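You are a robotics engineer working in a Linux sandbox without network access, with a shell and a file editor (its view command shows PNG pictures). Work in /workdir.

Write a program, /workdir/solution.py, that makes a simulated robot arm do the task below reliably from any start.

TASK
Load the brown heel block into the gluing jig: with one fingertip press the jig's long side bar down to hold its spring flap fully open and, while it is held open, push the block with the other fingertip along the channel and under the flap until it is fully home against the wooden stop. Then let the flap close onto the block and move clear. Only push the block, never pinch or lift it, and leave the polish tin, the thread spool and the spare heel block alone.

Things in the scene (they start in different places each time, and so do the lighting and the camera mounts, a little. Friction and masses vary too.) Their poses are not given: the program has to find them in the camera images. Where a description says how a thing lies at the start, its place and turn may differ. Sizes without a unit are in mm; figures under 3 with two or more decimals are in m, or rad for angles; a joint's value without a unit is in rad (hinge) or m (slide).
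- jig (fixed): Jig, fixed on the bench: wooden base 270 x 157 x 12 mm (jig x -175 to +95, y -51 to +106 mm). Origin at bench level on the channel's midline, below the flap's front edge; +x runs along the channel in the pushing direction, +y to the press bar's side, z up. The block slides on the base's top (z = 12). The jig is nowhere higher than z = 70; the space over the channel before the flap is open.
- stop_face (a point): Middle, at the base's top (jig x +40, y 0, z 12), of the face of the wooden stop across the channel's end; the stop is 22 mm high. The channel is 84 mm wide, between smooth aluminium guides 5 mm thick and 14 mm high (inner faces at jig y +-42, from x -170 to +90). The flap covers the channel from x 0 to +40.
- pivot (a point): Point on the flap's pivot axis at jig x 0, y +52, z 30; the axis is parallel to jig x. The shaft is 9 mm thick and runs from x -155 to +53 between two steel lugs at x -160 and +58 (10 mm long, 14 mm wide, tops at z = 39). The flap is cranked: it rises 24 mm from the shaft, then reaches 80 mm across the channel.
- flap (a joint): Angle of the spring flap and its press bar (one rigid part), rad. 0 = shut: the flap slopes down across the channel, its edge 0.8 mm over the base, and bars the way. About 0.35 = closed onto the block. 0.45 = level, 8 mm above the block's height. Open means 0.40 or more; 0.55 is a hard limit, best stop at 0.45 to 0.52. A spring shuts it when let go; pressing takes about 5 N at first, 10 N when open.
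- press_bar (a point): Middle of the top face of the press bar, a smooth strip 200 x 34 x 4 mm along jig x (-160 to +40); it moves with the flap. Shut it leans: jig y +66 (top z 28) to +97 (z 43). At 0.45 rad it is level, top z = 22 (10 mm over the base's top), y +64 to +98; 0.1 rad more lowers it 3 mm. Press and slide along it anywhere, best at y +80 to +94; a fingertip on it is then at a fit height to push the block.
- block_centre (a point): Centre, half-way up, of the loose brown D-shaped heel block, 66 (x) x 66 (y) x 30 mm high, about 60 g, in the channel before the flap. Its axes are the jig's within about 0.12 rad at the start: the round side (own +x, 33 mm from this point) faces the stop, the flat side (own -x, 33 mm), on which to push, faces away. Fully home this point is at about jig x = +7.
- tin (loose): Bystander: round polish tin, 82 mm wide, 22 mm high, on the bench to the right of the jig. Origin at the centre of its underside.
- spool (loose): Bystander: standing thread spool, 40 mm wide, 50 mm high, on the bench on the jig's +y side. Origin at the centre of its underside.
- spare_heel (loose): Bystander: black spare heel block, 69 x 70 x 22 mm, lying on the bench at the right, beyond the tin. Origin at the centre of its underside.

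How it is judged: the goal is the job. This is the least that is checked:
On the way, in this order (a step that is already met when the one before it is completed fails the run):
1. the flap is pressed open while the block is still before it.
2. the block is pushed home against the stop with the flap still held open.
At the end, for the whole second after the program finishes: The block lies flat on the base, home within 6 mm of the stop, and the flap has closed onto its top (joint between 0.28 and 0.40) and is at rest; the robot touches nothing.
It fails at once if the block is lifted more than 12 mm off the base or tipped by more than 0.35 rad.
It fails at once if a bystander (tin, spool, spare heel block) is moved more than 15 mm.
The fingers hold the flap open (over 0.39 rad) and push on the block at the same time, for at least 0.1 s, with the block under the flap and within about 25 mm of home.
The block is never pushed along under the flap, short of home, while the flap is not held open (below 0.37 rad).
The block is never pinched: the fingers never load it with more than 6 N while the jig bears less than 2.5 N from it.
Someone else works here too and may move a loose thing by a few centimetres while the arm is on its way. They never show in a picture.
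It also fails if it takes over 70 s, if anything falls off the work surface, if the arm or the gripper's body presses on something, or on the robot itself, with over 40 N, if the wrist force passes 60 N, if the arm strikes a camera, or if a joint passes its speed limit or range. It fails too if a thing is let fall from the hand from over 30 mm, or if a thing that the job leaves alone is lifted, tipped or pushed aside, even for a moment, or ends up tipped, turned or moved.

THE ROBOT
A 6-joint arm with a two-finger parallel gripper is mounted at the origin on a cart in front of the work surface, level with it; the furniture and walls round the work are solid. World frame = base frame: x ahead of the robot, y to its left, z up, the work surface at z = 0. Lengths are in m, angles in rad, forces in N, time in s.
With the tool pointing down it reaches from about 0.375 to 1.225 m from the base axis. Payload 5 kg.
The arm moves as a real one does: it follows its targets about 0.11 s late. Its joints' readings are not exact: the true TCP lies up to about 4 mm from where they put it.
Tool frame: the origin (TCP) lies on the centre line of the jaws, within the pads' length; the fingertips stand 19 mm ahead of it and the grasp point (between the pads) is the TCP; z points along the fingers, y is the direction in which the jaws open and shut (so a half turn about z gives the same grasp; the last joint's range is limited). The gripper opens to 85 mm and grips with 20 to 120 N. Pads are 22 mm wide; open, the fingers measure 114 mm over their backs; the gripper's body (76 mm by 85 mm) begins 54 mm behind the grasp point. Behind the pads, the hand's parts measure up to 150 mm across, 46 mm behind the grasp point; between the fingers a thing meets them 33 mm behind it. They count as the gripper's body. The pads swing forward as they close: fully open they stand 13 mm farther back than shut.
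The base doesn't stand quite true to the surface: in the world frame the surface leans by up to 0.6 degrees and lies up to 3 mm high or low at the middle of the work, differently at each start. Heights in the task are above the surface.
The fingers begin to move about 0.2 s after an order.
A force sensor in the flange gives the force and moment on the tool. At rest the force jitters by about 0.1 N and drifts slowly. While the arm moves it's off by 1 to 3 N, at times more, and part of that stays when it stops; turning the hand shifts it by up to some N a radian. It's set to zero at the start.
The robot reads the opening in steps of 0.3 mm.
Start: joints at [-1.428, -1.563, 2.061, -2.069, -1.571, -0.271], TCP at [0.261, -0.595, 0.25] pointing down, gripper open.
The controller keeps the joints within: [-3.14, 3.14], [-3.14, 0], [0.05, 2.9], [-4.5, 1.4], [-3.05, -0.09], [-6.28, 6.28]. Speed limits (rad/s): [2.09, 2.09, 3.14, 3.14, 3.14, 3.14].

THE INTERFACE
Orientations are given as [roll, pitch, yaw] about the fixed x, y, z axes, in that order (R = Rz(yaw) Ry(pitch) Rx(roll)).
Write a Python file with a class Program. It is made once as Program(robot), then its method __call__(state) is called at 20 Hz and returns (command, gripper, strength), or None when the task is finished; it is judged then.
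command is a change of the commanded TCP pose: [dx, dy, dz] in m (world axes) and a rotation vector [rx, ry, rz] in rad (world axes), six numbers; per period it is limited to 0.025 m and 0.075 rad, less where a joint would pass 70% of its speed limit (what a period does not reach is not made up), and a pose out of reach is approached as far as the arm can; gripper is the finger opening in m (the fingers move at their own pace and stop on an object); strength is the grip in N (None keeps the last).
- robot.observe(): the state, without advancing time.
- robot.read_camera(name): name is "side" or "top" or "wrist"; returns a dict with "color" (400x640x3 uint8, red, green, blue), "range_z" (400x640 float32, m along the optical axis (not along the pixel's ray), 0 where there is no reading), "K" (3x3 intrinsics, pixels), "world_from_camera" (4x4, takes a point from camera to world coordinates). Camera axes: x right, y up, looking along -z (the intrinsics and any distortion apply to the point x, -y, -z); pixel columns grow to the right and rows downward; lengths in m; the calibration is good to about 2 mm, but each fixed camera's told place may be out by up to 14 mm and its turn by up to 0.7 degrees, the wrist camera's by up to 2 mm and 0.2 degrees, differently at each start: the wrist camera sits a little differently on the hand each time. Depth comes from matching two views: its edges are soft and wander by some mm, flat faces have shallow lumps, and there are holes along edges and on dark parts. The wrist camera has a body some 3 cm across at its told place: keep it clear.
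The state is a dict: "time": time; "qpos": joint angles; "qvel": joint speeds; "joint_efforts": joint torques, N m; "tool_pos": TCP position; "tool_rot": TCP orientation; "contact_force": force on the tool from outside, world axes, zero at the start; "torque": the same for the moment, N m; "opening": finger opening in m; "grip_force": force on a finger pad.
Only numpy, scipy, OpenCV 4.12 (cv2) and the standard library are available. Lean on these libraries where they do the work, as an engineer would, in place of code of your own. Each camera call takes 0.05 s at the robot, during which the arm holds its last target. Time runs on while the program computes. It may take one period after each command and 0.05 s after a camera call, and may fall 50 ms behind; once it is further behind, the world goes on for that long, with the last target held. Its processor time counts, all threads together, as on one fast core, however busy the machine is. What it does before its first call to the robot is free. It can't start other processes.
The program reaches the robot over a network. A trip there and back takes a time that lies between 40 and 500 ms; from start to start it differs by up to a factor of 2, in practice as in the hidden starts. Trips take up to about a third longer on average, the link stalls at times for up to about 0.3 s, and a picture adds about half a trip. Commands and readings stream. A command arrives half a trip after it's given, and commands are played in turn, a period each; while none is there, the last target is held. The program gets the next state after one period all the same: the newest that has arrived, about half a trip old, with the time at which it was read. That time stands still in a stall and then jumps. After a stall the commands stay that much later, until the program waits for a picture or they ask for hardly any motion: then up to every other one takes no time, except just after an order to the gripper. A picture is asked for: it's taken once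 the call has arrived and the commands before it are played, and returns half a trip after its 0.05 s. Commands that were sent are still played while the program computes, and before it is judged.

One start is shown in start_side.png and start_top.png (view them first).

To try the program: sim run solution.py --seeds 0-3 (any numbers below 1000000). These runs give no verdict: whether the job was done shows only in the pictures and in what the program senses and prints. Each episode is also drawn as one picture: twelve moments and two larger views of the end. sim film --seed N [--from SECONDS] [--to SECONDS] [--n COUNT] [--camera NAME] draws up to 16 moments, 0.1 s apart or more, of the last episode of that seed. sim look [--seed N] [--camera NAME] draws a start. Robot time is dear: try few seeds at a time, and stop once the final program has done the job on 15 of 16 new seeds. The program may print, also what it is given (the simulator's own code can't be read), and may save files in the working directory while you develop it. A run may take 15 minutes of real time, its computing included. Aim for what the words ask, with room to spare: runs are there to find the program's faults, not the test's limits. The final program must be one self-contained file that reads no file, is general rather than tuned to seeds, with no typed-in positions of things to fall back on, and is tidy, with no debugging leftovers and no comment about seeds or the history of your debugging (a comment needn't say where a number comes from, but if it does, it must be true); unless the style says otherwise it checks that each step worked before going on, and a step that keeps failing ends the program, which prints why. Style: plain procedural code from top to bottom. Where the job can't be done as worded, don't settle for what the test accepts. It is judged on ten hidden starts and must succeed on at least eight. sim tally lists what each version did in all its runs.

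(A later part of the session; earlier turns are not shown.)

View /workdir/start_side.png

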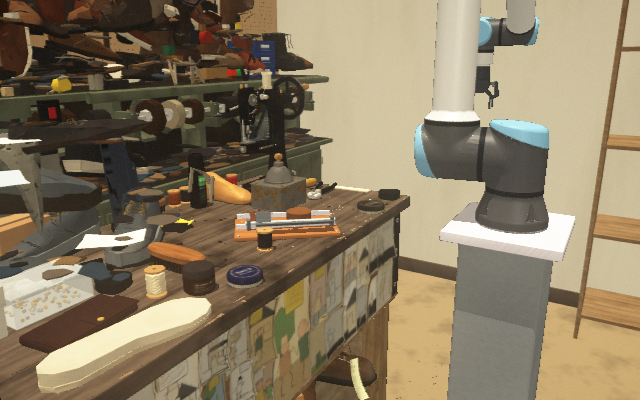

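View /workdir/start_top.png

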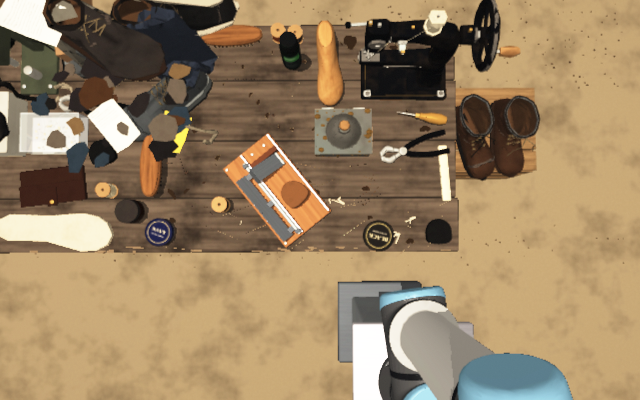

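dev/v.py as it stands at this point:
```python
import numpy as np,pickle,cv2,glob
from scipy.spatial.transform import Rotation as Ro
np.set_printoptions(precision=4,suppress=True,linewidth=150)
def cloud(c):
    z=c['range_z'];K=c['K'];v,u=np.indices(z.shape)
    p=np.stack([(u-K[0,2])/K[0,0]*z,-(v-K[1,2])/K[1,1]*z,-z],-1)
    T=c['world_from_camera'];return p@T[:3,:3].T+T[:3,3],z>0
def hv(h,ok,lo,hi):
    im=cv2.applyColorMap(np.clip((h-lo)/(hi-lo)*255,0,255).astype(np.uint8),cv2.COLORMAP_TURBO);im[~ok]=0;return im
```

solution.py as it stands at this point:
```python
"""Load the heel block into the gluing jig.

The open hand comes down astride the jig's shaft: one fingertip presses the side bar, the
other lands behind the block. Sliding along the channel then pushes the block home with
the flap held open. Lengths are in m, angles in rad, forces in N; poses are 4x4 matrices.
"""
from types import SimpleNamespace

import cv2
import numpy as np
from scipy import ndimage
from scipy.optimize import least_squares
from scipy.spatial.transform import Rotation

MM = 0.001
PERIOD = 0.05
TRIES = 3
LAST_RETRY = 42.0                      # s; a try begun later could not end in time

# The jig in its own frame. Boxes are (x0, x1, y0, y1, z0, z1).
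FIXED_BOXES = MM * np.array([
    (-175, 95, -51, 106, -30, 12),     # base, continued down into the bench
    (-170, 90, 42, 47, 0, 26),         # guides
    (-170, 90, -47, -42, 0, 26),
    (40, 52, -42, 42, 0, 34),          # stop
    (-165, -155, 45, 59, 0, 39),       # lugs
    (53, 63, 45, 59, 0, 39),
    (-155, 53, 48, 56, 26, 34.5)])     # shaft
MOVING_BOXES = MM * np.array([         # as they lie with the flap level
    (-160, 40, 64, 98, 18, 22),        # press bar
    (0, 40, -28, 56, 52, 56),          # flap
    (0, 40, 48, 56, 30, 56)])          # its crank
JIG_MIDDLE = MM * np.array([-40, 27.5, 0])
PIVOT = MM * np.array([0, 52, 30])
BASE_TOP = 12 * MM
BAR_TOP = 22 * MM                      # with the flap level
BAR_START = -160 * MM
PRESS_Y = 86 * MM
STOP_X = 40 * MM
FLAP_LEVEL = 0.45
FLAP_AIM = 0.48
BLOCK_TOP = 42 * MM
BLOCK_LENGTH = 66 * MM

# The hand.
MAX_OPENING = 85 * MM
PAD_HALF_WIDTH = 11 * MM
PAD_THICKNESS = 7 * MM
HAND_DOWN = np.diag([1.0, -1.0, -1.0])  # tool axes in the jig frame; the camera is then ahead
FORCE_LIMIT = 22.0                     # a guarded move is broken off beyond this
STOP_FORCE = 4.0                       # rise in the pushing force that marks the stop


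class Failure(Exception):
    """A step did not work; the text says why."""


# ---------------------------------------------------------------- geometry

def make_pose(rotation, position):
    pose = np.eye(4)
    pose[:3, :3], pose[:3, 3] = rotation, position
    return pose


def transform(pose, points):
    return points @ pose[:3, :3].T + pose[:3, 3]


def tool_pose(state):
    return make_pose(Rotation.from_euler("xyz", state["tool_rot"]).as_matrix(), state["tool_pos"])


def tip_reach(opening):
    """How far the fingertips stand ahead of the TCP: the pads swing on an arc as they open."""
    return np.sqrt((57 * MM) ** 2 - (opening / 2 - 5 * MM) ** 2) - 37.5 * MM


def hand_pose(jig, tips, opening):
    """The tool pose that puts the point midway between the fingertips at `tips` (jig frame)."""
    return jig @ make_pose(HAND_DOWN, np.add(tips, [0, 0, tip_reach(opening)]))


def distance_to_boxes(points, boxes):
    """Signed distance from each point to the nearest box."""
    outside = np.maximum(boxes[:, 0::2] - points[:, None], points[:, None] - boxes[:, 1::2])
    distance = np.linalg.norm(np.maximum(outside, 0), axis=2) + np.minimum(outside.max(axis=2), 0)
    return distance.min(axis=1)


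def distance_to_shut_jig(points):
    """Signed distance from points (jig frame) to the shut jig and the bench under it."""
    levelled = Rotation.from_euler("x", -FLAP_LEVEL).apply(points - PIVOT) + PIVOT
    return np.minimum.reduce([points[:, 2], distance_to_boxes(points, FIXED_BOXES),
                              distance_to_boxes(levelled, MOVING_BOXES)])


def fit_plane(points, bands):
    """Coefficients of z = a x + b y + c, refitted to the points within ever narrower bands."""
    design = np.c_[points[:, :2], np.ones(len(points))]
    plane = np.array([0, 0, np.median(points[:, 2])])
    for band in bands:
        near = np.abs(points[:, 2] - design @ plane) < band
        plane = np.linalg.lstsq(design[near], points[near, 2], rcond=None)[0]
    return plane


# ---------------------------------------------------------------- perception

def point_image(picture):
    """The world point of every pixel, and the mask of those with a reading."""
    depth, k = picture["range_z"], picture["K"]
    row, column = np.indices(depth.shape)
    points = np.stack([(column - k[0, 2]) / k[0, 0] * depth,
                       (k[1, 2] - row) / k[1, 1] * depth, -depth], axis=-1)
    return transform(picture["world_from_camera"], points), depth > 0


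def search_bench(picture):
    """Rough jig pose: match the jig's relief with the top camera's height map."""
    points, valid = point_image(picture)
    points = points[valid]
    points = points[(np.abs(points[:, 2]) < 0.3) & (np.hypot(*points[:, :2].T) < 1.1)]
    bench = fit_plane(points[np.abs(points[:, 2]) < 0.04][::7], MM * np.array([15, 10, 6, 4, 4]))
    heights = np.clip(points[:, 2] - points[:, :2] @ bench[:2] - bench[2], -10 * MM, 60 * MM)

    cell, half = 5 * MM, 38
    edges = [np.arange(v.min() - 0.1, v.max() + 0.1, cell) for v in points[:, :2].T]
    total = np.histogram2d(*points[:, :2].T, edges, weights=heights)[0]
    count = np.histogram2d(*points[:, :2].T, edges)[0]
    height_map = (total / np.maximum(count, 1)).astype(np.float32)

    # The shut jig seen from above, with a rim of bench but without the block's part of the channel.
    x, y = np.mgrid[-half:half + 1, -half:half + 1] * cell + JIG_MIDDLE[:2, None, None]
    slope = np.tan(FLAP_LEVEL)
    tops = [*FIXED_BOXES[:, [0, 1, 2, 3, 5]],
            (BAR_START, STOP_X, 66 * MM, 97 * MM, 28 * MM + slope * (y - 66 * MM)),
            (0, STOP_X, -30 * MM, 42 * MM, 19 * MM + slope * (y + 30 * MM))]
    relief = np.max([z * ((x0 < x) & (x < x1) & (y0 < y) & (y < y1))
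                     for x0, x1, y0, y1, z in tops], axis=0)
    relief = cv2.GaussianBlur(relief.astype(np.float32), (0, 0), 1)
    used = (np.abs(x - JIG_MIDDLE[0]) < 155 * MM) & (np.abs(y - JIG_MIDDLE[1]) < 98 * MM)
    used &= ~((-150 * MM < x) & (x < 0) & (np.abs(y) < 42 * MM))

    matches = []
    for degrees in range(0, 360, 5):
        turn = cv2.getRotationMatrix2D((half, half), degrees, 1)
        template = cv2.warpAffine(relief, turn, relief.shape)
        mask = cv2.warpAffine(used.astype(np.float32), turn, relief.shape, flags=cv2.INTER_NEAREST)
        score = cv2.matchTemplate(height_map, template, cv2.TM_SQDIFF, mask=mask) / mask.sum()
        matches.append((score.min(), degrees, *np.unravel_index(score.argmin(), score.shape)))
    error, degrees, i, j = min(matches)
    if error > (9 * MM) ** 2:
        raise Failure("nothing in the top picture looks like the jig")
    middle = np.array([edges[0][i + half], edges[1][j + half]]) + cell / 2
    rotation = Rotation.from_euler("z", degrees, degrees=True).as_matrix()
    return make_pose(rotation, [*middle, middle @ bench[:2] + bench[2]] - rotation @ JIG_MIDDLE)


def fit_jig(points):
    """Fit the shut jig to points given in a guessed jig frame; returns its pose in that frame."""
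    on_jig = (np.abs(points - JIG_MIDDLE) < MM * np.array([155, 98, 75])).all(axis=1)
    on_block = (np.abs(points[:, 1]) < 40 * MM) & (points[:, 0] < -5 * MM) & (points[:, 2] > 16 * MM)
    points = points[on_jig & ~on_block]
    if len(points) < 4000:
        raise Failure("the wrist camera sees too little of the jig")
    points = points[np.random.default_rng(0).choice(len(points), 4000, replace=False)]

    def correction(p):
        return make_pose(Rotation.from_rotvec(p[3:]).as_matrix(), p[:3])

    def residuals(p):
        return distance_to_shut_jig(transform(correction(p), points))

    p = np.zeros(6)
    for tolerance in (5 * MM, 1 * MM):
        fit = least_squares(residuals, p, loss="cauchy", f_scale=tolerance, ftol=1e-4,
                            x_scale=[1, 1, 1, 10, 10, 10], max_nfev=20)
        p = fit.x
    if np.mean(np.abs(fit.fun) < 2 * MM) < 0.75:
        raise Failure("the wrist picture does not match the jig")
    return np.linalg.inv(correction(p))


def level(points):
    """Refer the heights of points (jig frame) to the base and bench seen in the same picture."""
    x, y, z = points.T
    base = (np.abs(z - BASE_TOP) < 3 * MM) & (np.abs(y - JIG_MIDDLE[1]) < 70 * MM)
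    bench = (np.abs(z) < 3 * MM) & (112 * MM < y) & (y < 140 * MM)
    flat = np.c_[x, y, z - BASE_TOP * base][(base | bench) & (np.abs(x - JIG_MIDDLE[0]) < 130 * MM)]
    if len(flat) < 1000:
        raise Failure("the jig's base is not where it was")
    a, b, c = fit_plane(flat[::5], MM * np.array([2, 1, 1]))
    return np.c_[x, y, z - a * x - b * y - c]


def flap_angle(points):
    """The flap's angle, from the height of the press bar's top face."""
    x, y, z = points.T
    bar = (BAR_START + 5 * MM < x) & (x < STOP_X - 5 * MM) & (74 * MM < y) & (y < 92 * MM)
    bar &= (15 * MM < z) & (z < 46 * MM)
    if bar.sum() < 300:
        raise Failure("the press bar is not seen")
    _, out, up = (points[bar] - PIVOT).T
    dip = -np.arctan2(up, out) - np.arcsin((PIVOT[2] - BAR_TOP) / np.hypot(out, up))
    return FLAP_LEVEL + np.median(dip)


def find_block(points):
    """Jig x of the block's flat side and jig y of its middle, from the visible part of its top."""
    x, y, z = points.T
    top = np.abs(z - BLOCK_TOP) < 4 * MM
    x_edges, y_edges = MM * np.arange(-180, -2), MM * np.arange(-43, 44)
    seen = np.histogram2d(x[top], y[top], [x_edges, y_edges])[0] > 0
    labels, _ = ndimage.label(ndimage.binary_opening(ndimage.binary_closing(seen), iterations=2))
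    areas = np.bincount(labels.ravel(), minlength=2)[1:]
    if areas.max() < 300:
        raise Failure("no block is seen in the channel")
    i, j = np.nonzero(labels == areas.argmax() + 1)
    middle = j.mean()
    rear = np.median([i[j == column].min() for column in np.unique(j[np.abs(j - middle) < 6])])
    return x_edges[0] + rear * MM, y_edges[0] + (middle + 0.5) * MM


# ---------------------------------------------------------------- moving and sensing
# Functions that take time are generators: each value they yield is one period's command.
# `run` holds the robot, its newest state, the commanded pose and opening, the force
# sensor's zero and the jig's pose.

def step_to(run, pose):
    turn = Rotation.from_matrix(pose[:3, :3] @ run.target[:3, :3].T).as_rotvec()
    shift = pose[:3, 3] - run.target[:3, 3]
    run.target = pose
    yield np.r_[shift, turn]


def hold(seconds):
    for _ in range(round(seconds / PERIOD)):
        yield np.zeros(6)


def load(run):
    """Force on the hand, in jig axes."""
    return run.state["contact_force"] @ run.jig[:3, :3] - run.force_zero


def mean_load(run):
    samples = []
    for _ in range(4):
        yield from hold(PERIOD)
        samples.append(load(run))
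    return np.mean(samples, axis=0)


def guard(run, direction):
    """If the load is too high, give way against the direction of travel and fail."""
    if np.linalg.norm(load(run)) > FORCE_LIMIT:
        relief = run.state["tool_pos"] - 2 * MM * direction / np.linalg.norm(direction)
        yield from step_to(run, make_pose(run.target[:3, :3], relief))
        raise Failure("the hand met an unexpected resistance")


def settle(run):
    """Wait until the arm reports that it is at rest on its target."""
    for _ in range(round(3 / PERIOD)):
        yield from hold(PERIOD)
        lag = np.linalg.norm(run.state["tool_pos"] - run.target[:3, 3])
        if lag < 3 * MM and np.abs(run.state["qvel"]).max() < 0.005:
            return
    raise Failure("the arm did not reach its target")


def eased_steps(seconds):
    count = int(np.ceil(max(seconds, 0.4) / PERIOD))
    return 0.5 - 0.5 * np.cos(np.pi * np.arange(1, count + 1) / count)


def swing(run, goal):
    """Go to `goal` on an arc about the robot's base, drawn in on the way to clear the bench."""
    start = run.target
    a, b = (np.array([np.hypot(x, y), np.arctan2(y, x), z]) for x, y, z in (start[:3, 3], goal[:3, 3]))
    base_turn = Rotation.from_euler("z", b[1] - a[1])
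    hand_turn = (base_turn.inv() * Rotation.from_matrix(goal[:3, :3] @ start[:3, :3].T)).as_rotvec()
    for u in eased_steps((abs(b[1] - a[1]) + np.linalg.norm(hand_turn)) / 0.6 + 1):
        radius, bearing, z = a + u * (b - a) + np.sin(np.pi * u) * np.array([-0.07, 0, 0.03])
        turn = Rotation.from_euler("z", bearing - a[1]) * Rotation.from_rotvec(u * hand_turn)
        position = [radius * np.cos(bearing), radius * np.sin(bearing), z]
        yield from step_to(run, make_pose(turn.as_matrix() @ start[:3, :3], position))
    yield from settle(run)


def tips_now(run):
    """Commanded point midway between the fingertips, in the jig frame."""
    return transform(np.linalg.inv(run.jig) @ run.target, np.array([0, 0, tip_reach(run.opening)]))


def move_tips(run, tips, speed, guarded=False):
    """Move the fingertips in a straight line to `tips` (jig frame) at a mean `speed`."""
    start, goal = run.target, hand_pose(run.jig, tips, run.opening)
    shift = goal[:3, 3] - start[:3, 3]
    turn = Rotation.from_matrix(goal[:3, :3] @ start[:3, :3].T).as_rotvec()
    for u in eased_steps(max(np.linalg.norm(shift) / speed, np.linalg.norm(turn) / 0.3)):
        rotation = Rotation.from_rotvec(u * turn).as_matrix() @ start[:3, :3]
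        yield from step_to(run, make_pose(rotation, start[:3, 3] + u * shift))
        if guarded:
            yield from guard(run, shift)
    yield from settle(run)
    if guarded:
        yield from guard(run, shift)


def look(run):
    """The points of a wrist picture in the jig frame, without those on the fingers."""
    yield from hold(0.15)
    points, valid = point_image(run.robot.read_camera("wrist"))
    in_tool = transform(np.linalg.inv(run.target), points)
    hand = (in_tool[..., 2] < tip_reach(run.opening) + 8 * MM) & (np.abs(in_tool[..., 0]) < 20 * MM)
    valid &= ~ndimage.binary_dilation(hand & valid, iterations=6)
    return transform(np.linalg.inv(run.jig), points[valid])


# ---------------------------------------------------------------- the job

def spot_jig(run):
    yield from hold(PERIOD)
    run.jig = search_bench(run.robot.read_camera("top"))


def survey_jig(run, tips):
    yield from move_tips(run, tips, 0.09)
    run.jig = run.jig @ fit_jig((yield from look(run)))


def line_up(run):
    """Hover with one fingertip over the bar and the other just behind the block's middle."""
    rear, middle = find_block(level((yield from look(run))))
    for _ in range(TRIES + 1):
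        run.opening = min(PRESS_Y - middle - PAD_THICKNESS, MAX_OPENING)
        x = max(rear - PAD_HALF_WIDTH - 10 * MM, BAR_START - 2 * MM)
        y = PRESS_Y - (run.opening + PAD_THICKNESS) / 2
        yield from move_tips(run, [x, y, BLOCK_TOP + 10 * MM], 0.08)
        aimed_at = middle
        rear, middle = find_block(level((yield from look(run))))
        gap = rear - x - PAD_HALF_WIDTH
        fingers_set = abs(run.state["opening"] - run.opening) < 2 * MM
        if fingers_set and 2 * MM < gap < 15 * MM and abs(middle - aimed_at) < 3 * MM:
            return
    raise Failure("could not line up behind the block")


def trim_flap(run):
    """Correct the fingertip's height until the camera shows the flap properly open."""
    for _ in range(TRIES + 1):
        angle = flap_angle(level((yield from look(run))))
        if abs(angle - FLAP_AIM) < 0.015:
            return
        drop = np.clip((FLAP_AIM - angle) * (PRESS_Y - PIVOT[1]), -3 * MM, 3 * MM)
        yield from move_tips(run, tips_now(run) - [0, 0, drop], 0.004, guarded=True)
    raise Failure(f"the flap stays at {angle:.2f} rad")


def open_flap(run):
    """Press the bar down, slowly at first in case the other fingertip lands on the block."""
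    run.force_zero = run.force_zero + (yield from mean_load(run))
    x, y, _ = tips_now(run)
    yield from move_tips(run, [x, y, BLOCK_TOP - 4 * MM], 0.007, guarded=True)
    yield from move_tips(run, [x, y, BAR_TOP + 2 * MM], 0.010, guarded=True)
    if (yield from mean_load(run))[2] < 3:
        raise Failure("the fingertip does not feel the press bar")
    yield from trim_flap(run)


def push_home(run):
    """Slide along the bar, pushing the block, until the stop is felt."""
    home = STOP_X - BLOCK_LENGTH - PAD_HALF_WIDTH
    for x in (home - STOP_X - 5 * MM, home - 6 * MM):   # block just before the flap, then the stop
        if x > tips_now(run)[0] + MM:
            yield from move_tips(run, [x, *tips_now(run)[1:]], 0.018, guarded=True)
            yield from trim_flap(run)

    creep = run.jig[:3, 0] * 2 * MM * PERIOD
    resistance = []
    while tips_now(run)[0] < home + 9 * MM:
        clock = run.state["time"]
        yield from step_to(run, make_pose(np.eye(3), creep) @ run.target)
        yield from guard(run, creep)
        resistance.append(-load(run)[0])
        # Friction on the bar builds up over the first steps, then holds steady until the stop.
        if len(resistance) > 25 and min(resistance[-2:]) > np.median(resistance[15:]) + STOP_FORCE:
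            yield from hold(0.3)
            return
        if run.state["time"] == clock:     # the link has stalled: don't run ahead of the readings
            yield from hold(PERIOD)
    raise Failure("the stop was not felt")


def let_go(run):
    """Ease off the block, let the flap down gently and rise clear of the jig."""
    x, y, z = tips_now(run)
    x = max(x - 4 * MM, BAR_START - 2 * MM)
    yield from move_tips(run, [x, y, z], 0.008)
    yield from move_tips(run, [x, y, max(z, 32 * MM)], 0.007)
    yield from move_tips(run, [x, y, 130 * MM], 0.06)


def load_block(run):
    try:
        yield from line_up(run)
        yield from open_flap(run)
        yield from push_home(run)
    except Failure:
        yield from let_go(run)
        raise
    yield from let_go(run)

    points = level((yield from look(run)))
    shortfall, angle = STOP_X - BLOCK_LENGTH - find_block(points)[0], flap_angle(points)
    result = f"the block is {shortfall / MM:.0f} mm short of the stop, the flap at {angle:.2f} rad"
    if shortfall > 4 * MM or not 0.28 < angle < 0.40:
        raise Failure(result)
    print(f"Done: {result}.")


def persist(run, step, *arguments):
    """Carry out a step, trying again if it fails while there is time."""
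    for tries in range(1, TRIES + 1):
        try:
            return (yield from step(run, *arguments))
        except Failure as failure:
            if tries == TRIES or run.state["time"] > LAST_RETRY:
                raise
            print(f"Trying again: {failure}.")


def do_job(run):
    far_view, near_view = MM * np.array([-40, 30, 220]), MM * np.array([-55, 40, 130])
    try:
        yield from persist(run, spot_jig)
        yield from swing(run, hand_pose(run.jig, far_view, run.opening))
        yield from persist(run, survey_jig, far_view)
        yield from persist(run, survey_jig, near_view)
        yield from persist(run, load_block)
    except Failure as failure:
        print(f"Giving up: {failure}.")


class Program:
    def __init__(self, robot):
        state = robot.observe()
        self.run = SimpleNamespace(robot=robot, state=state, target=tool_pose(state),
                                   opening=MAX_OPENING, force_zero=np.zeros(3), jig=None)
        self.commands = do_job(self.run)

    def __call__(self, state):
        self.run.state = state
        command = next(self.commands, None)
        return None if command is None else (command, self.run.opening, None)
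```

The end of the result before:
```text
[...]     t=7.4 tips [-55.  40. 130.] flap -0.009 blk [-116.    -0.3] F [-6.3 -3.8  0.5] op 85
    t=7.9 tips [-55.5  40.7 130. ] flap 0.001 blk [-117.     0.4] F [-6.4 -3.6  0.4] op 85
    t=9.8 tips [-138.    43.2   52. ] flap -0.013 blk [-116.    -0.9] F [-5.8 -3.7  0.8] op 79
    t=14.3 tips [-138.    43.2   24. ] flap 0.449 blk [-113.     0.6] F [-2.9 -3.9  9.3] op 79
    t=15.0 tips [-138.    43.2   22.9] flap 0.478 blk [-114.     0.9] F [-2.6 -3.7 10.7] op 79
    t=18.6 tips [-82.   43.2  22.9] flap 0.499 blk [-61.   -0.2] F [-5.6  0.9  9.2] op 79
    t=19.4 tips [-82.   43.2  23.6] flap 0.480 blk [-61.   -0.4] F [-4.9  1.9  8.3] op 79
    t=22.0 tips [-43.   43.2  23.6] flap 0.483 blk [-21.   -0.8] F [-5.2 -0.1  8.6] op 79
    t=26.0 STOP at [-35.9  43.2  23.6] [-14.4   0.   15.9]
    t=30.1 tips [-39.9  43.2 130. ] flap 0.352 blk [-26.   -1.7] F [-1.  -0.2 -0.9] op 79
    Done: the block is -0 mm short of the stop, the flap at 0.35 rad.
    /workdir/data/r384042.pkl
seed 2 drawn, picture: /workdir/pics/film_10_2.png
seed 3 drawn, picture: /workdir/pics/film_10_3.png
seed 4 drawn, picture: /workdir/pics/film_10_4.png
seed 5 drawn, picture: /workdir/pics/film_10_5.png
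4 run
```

```bash
cd /workdir/dev; python3 - <<'E'
from v import *
np.set_printoptions(precision=1,linewidth=200)
for n in (393853,396855,414795,384042):
    T=np.array(pickle.load(open(f'../data/r{n}.pkl','rb'))['t']);e=T[:,1][T[:,3]<25].max();i=np.argmax((T[:,1]>-42.95)&(T[:,3]<25));j=np.argmax((T[:,1]>=e)&(T[:,3]<25))
    print(T[i:i+26,7],'std',T[i+20:j-15,7].std(),np.ptp(T[i+20:j-15,7]));print(T[j-12:j+12,7])
ims=[cv2.imread(f'../pics/film_10_{s}.png')[675:] for s in (2,3,4,5)]
cv2.imwrite('../m.png',np.vstack(ims))
E
cd ..; sim film --seed 3 --from 10 --to 31 --n 12 --camera wrist
```

View /workdir/m.png

```text
[-4.5 -4.4 -4.2 -4.8 -4.4 -4.7 -4.8 -4.5 -4.6 -4.4 -4.8 -4.7 -4.6 -4.7 -4.8 -5.2 -4.7 -4.7 -4.5 -4.5 -5.  -4.9 -4.9 -5.1 -4.9 -5.1] std 0.21988457347614715 1.030241830596177
[ -5.3  -5.3  -5.3  -4.7  -5.3  -4.9  -5.2  -5.3  -5.8  -6.5  -7.5  -8.5  -9.4 -10.7 -11.6 -12.8 -13.6 -14.4 -14.7 -15.3 -14.7 -14.9 -14.8 -13.3]
[-5.3 -5.4 -5.2 -5.2 -5.1 -5.1 -5.1 -5.  -5.3 -5.5 -5.3 -5.1 -5.  -5.3 -4.9 -5.1 -5.3 -5.4 -5.2 -4.8 -5.3 -5.3 -5.2 -5.2 -5.3 -4.9] std 0.20768214529665993 0.8627869341621146
[ -5.2  -5.2  -5.2  -5.5  -5.3  -5.8  -5.9  -6.1  -6.8  -7.5  -8.3  -8.8 -10.  -11.  -12.3 -13.3 -13.9 -14.1 -14.3 -13.8 -14.2 -13.8 -12.8 -10.2]
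[-6.1 -6.1 -6.  -6.  -5.4 -5.3 -5.4 -5.5 -5.6 -5.6 -5.9 -5.5 -5.7 -5.2 -5.8 -5.7 -5.6 -5.6 -5.7 -6.1 -6.  -5.9 -5.8 -5.9 -6.1 -5.9] std 0.260393899404523 0.889618243230121
[ -6.1  -5.8  -6.1  -5.8  -5.7  -6.   -5.8  -6.   -6.4  -7.3  -8.1  -9.3 -10.  -10.9 -12.3 -13.  -13.5 -13.9 -14.  -14.1 -14.2 -13.4 -12.3  -9.4]
[-5.2 -5.1 -5.4 -5.9 -4.9 -4.8 -4.8 -5.2 -5.2 -5.1 -5.2 -4.8 -5.1 -5.1 -4.9 -5.3 -5.3 -5.2 -5.1 -5.5 -5.2 -5.2 -5.2 -5.5 -5.1 -5.3] std 0.27083690399052296 0.9838799788403154
[ -5.2  -5.1  -5.4  -5.3  -5.3  -5.6  -5.5  -5.3  -6.   -6.7  -7.8  -8.9 -10.2 -10.6 -11.7 -13.3 -14.2 -14.3 -14.  -14.4 -14.7 -14.3 -13.8 -11.6]
picture: /workdir/pics/part_0_3.png
```

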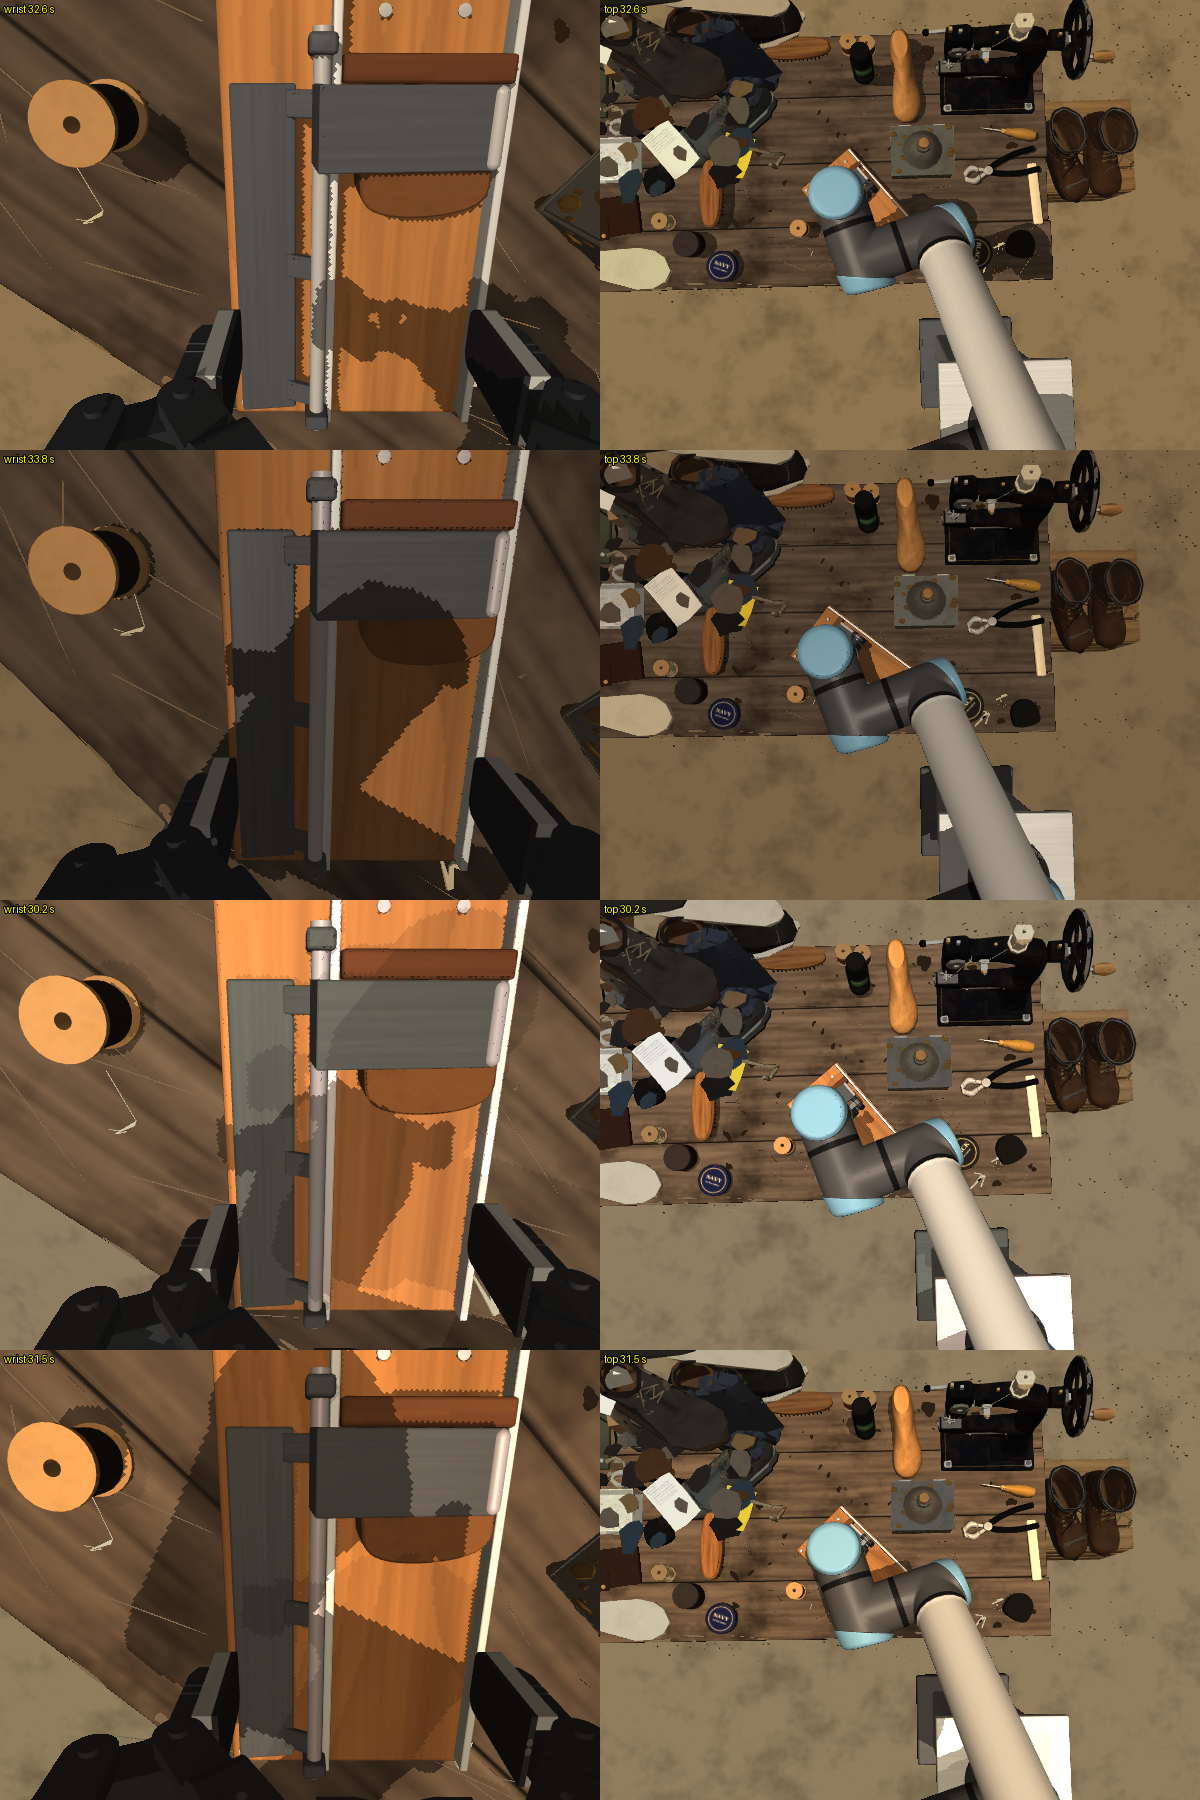

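```bash
cd /workdir; python3 - <<'E'
s=open('solution.py').read()
for a,b in [("FORCE_LIMIT = 22.0","FORCE_LIMIT = 25.0"),("STOP_FORCE = 4.0","STOP_FORCE = 2.5"),("FLAP_AIM = 0.48\n","FLAP_AIM = 0.475\n"),
("run.jig[:3, 0] * 2 * MM * PERIOD","run.jig[:3, 0] * 1.6 * MM * PERIOD"),("tip_reach(run.opening) + 8 * MM","tip_reach(run.opening) + 4 * MM"),
("{shortfall / MM:.0f} mm short of","{max(round(shortfall / MM), 0)} mm short of")]:
    assert s.count(a)==1,a; s=s.replace(a,b)
open('solution.py','w').write(s)
E
cat > dev/inj.py <<'E'

_lu=line_up;_fb=find_block;_tf=trim_flap;_N=dict(lu=0,fb=0,tf=0)
def find_block(p):
    r,m=_fb(p);_N['fb']+=1
    return (r+.03,m+.004) if _N['fb']==4 else (r,m)
def trim_flap(run):
    yield from _tf(run)
    if tips_now(run)[0]>-.05 and not _N['tf']:
        _N['tf']=1;raise Failure('injected')
E
cat solution.py dev/hook.py dev/inj.py > dev/t2.py; sim run dev/t2.py --seeds 6
```

```text
seed 6: ran (47.9 s, 0.75 s of it while the program computed)
  peaks (forces smoothed over 0.04 s; joint_speed as a share of its limit): {'wrist_N': 17.47, 'joint_speed': 0.31}
  printed:
    t=5.8 tips [-40.  30. 220.] flap 0.092 blk [-73.   8.] F [-10.5   1.8   0.2] op 85
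    t=7.6 tips [-55.  40. 130.] flap -0.012 blk [-80.    1.1] F [-10.    2.3   0.7] op 85
    t=8.1 tips [-54.7  40.7 130.2] flap -0.002 blk [-82.    1.8] F [-10.    2.4   0.5] op 85
    t=9.7 tips [-73.   45.9  52. ] flap -0.014 blk [-68.    0.8] F [-10.2   2.3   0.3] op 73
    t=10.6 tips [-89.   43.4  52. ] flap -0.014 blk [-81.    0.5] F [-9.9  2.7  0.3] op 78
    t=11.5 tips [-102.    43.3   52. ] flap -0.014 blk [-81.    0.4] F [-9.8  2.3  0.1] op 79
    t=16.1 tips [-102.    43.3   24. ] flap 0.368 blk [-78.    1.5] F [-1.3 -1.2  7.9] op 79
    t=17.4 tips [-102.    43.3   21. ] flap 0.452 blk [-78.    2.3] F [-2.6 -3.8 10.1] op 79
    t=18.2 tips [-102.    43.3   20.2] flap 0.474 blk [-78.    2.5] F [-2.2 -3.6 10.7] op 79
    t=19.8 tips [-82.   43.3  20.2] flap 0.489 blk [-60.5   1.5] F [-5.5  0.3  9.8] op 79
    t=22.5 tips [-43.   43.3  20.2] flap 0.496 blk [-22.   -0.1] F [-5.5  0.9  9.3] op 79
    t=23.2 tips [-43.   43.3  20.9] flap 0.475 blk [-21.   -0.3] F [-4.8  1.7  8.4] op 79
    t=23.2 STOP at [-43.   43.3  20.9] [-4.8  1.7  8.4]
    Trying again: injected.
    t=27.8 tips [-47.   43.3 130. ] flap 0.351 blk [-34.   -1.5] F [-0.6  0.3 -0.3] op 79
    t=29.4 tips [-55.   42.2  52. ] flap 0.347 blk [-34.   -2.4] F [-0.9  0.1  0.3] op 81
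    t=33.9 tips [-55.   42.2  24. ] flap 0.382 blk [-31.   -0.8] F [-3.3 -0.   7.9] op 81
    t=35.1 tips [-55.   42.2  21. ] flap 0.463 blk [-31.   -0.1] F [-3.1 -2.2  9.5] op 81
    t=36.2 tips [-43.   42.2  21. ] flap 0.472 blk [-22.   -0.8] F [-3.9  0.8  8.6] op 81
    t=41.9 STOP at [-34.8  42.2  21. ] [-10.8   0.8  13.3]
    t=46.4 tips [-38.8  42.2 130. ] flap 0.351 blk [-26.   -1.7] F [ 0.4  0.3 -0.9] op 81
    Done: the block is 0 mm short of the stop, the flap at 0.35 rad.
    /workdir/data/r397947.pkl
seed 6 drawn, picture: /workdir/pics/film_11_6.png
1 run
```

```bash
cd /workdir; sim run solution.py --seeds 100-107
```

```text
seed 100: ran (31.54 s, 0.78 s of it while the program computed)
  peaks (forces smoothed over 0.04 s; joint_speed as a share of its limit): {'wrist_N': 17.35, 'joint_speed': 0.31}
  printed:
    Done: the block is 0 mm short of the stop, the flap at 0.35 rad.
seed 101: ran (35.17 s, 0.84 s of it while the program computed)
  peaks (forces smoothed over 0.04 s; joint_speed as a share of its limit): {'wrist_N': 16.11, 'joint_speed': 0.3}
  printed:
    Done: the block is 0 mm short of the stop, the flap at 0.35 rad.
seed 102: ran (31.47 s, 0.76 s of it while the program computed)
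  peaks (forces smoothed over 0.04 s; joint_speed as a share of its limit): {'wrist_N': 17.0, 'joint_speed': 0.31}
  printed:
    Done: the block is 1 mm short of the stop, the flap at 0.35 rad.
seed 103: ran (32.59 s, 0.85 s of it while the program computed)
  peaks (forces smoothed over 0.04 s; joint_speed as a share of its limit): {'wrist_N': 16.78, 'joint_speed': 0.27}
  printed:
    Done: the block is 0 mm short of the stop, the flap at 0.35 rad.
seed 104: ran (32.84 s, 0.62 s of it while the program computed)
  peaks (forces smoothed over 0.04 s; joint_speed as a share of its limit): {'wrist_N': 16.99, 'joint_speed': 0.33}
  printed:
    Done: the block is 1 mm short of the stop, the flap at 0.35 rad.
seed 105: ran (32.47 s, 0.67 s of it while the program computed)
  peaks (forces smoothed over 0.04 s; joint_speed as a share of its limit): {'wrist_N': 17.98, 'joint_speed': 0.31}
  printed:
    Done: the block is 0 mm short of the stop, the flap at 0.35 rad.
seed 106: ran (30.67 s, 0.64 s of it while the program computed)
  peaks (forces smoothed over 0.04 s; joint_speed as a share of its limit): {'wrist_N': 17.02, 'joint_speed': 0.29}
  printed:
    Done: the block is 1 mm short of the stop, the flap at 0.35 rad.
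seed 107: ran (32.0 s, 0.69 s of it while the program computed)
  peaks (forces smoothed over 0.04 s; joint_speed as a share of its limit): {'wrist_N': 15.99, 'joint_speed': 0.29}
  printed:
    Done: the block is 1 mm short of the stop, the flap at 0.35 rad.
seed 100 drawn, picture: /workdir/pics/film_19_100.png
seed 101 drawn, picture: /workdir/pics/film_19_101.png
seed 102 drawn, picture: /workdir/pics/film_19_102.png
seed 103 drawn, picture: /workdir/pics/film_19_103.png
seed 104 drawn, picture: /workdir/pics/film_19_104.png
seed 105 drawn, picture: /workdir/pics/film_19_105.png
seed 106 drawn, picture: /workdir/pics/film_19_106.png
seed 107 drawn, picture: /workdir/pics/film_19_107.png
8 run
```

```bash
cd /workdir; sim run solution.py --seeds 108-115; python3 - <<'E'
import cv2,glob,numpy as np
ims=[cv2.imread(glob.glob(f'pics/film_*_{s}.png')[0])[675:] for s in range(100,116)]
ims=[cv2.resize(np.hstack([i[:,:600],i[100:330,700:1080].repeat(2,0).repeat(2,1)[:450]]),None,fx=.5,fy=.5,interpolation=cv2.INTER_AREA) for i in ims]
ims+= [ims[0]*0]*2
cv2.imwrite('m.png',np.vstack([np.hstack(ims[i:i+3]) for i in range(0,18,3)]))
E
sim tally; sim film --seed 101 --from 7 --to 33 --n 16 --camera wrist
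```

View /workdir/m.png

```text
seed 108: ran (33.3 s, 0.79 s of it while the program computed)
  peaks (forces smoothed over 0.04 s; joint_speed as a share of its limit): {'wrist_N': 16.96, 'joint_speed': 0.3}
  printed:
    Done: the block is 0 mm short of the stop, the flap at 0.35 rad.
seed 109: ran (31.57 s, 0.62 s of it while the program computed)
  peaks (forces smoothed over 0.04 s; joint_speed as a share of its limit): {'wrist_N': 17.67, 'joint_speed': 0.31}
  printed:
    Done: the block is 1 mm short of the stop, the flap at 0.35 rad.
seed 110: ran (35.37 s, 0.67 s of it while the program computed)
  peaks (forces smoothed over 0.04 s; joint_speed as a share of its limit): {'wrist_N': 16.58, 'joint_speed': 0.3}
  printed:
    Done: the block is 0 mm short of the stop, the flap at 0.35 rad.
seed 111: ran (31.26 s, 0.71 s of it while the program computed)
  peaks (forces smoothed over 0.04 s; joint_speed as a share of its limit): {'wrist_N': 15.39, 'joint_speed': 0.29}
  printed:
    Done: the block is 1 mm short of the stop, the flap at 0.35 rad.
seed 112: ran (33.57 s, 0.69 s of it while the program computed)
  peaks (forces smoothed over 0.04 s; joint_speed as a share of its limit): {'wrist_N': 16.4, 'joint_speed': 0.33}
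  printed:
    Done: the block is 0 mm short of the stop, the flap at 0.35 rad.
seed 113: ran (31.47 s, 0.76 s of it while the program computed)
  peaks (forces smoothed over 0.04 s; joint_speed as a share of its limit): {'wrist_N': 16.58, 'joint_speed': 0.29}
  printed:
    Done: the block is 0 mm short of the stop, the flap at 0.35 rad.
seed 114: ran (30.94 s, 0.66 s of it while the program computed)
  peaks (forces smoothed over 0.04 s; joint_speed as a share of its limit): {'wrist_N': 16.69, 'joint_speed': 0.28}
  printed:
    Done: the block is 0 mm short of the stop, the flap at 0.35 rad.
seed 115: ran (31.87 s, 0.65 s of it while the program computed)
  peaks (forces smoothed over 0.04 s; joint_speed as a share of its limit): {'wrist_N': 14.71, 'joint_speed': 0.27}
  printed:
    Done: the block is 1 mm short of the stop, the flap at 0.35 rad.
seed 108 drawn, picture: /workdir/pics/film_27_108.png
seed 109 drawn, picture: /workdir/pics/film_27_109.png
seed 110 drawn, picture: /workdir/pics/film_27_110.png
seed 111 drawn, picture: /workdir/pics/film_27_111.png
seed 112 drawn, picture: /workdir/pics/film_27_112.png
seed 113 drawn, picture: /workdir/pics/film_27_113.png
seed 114 drawn, picture: /workdir/pics/film_27_114.png
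seed 115 drawn, picture: /workdir/pics/film_27_115.png
8 run
version 1, dev/grab.py: 3 runs, on seeds 0-2; peak wrist force 0 N, highest fall 0 mm, largest shift of a thing to be left alone 0 mm
version 2, dev/ex.py: 2 runs, on seeds 1-2; peak wrist force 1 N, highest fall 0 mm, largest shift of a thing to be left alone 0 mm
version 3, dev/t.py: 1 runs, on seeds 1; peak wrist force 16 N, highest fall 0 mm, largest shift of a thing to be left alone 0 mm
version 4, dev/t.py: 4 runs, on seeds 2-5; peak wrist force 22 N, highest fall 0 mm, largest shift of a thing to be left alone 0 mm
version 5, dev/t2.py: 1 runs, on seeds 6; peak wrist force 18 N, highest fall 0 mm, largest shift of a thing to be left alone 0 mm
version 6, solution.py as it stands: 16 runs, on seeds 100-115; peak wrist force 18 N, highest fall 0 mm, largest shift of a thing to be left alone 0 mm
picture: /workdir/pics/part_1_101.png
```

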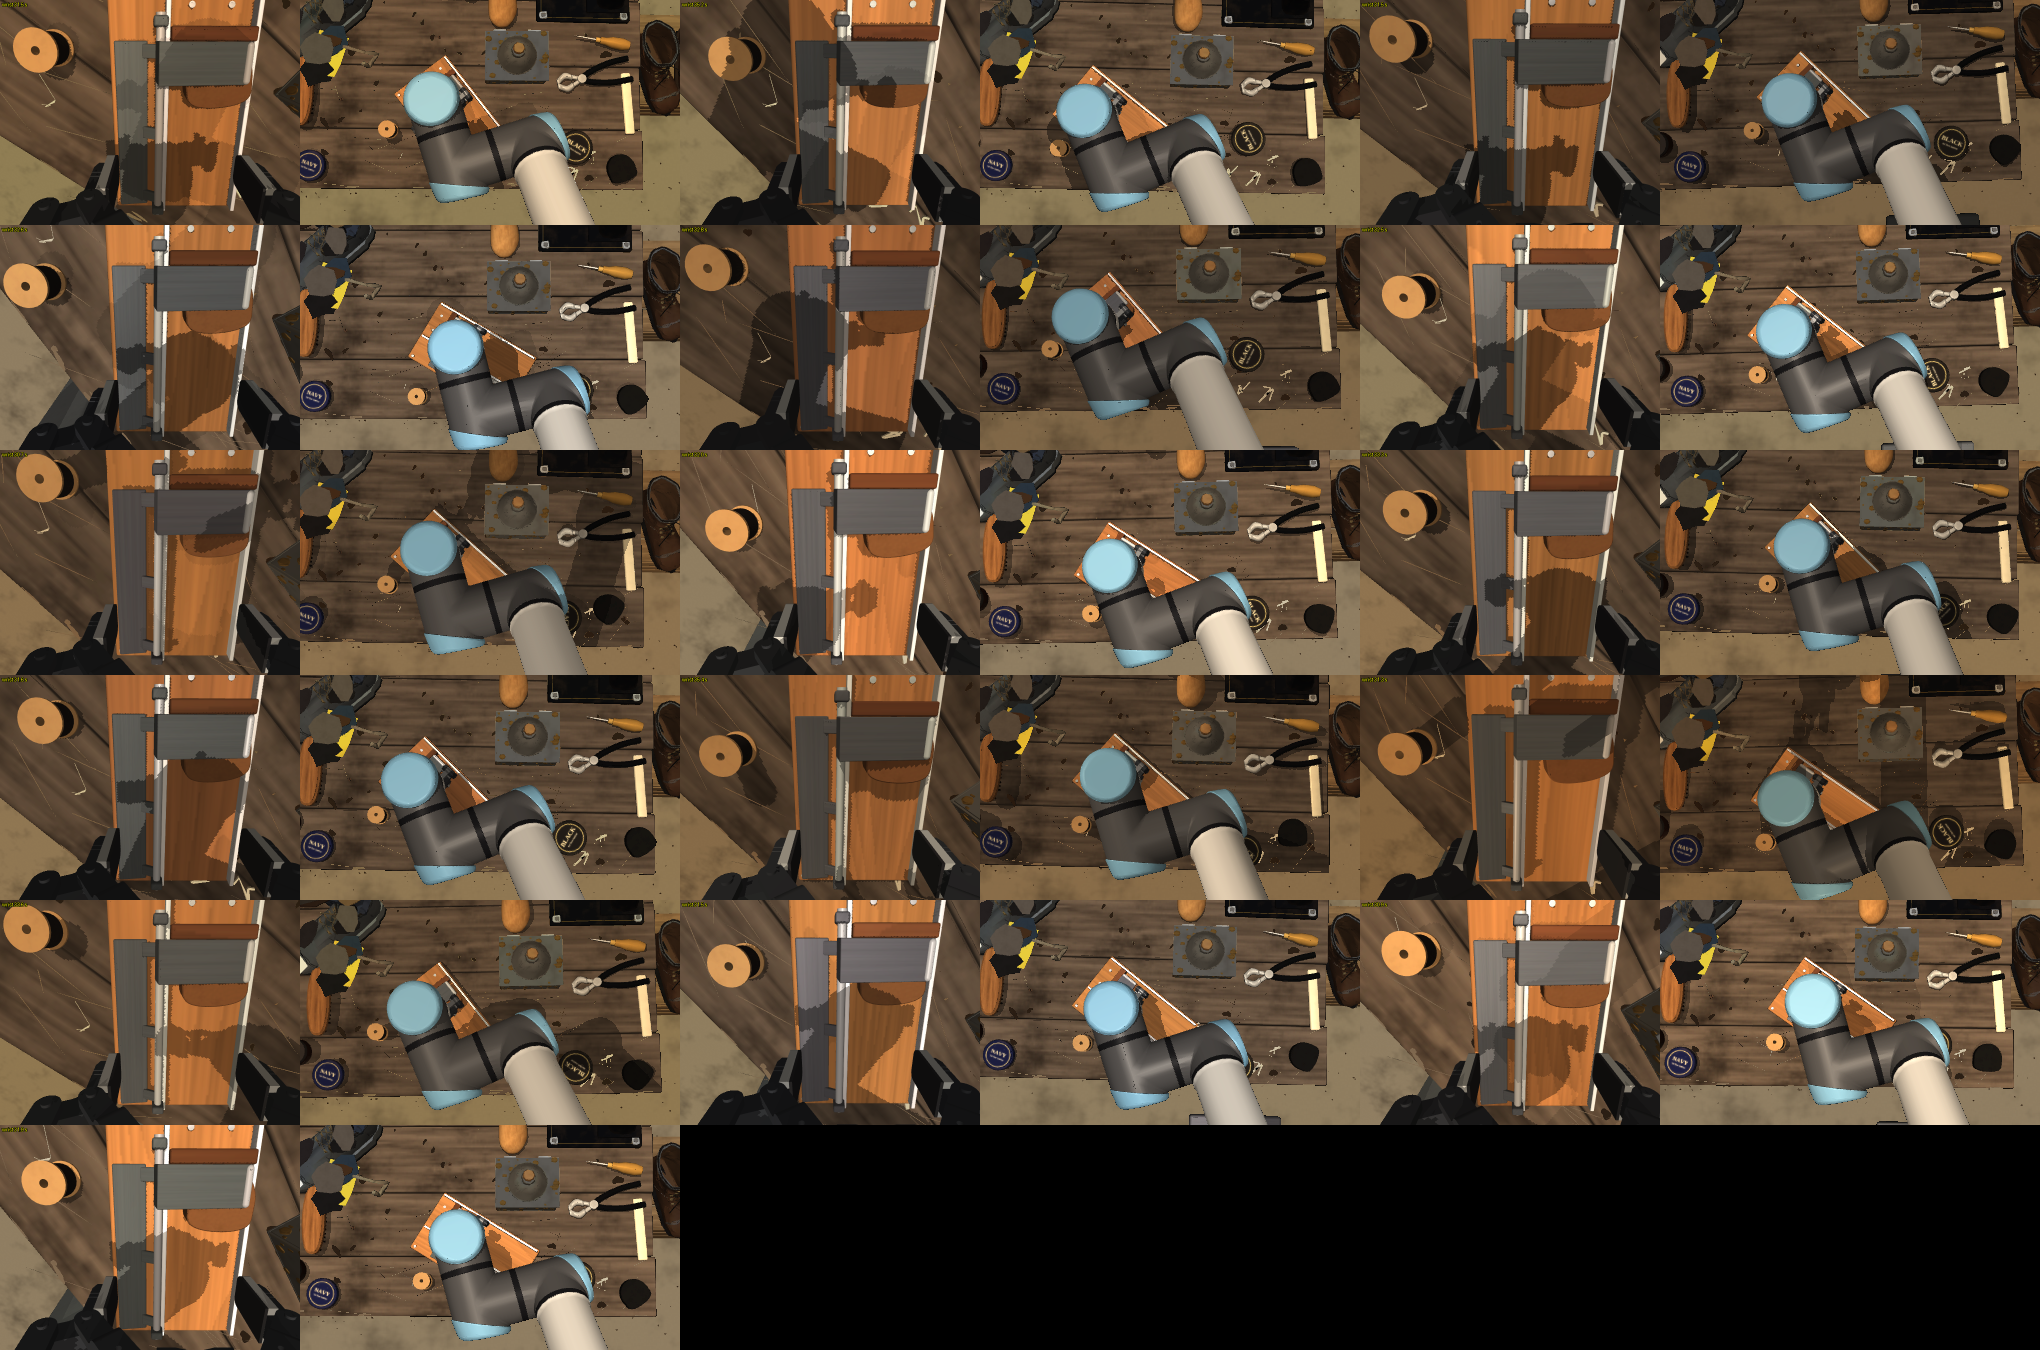

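View /workdir/pics/part_1_101.png

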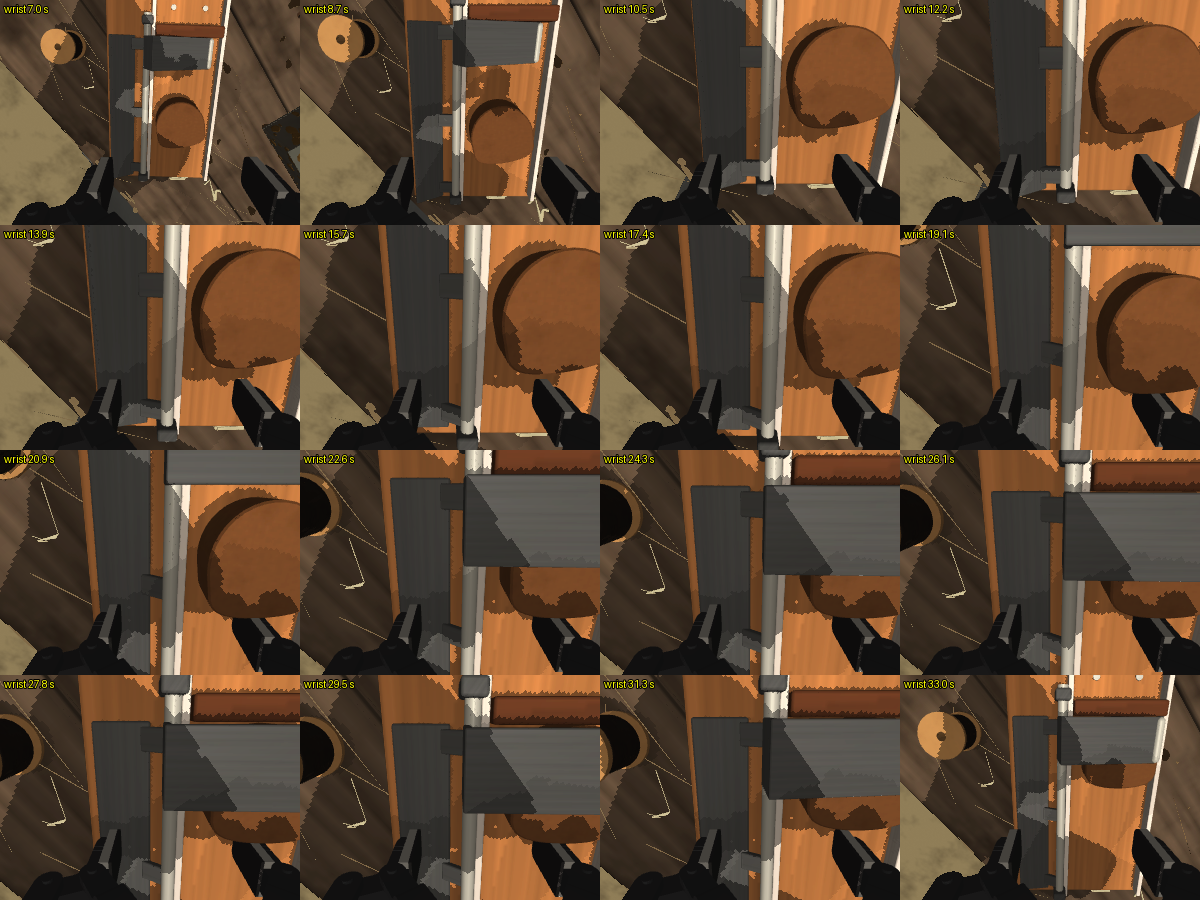

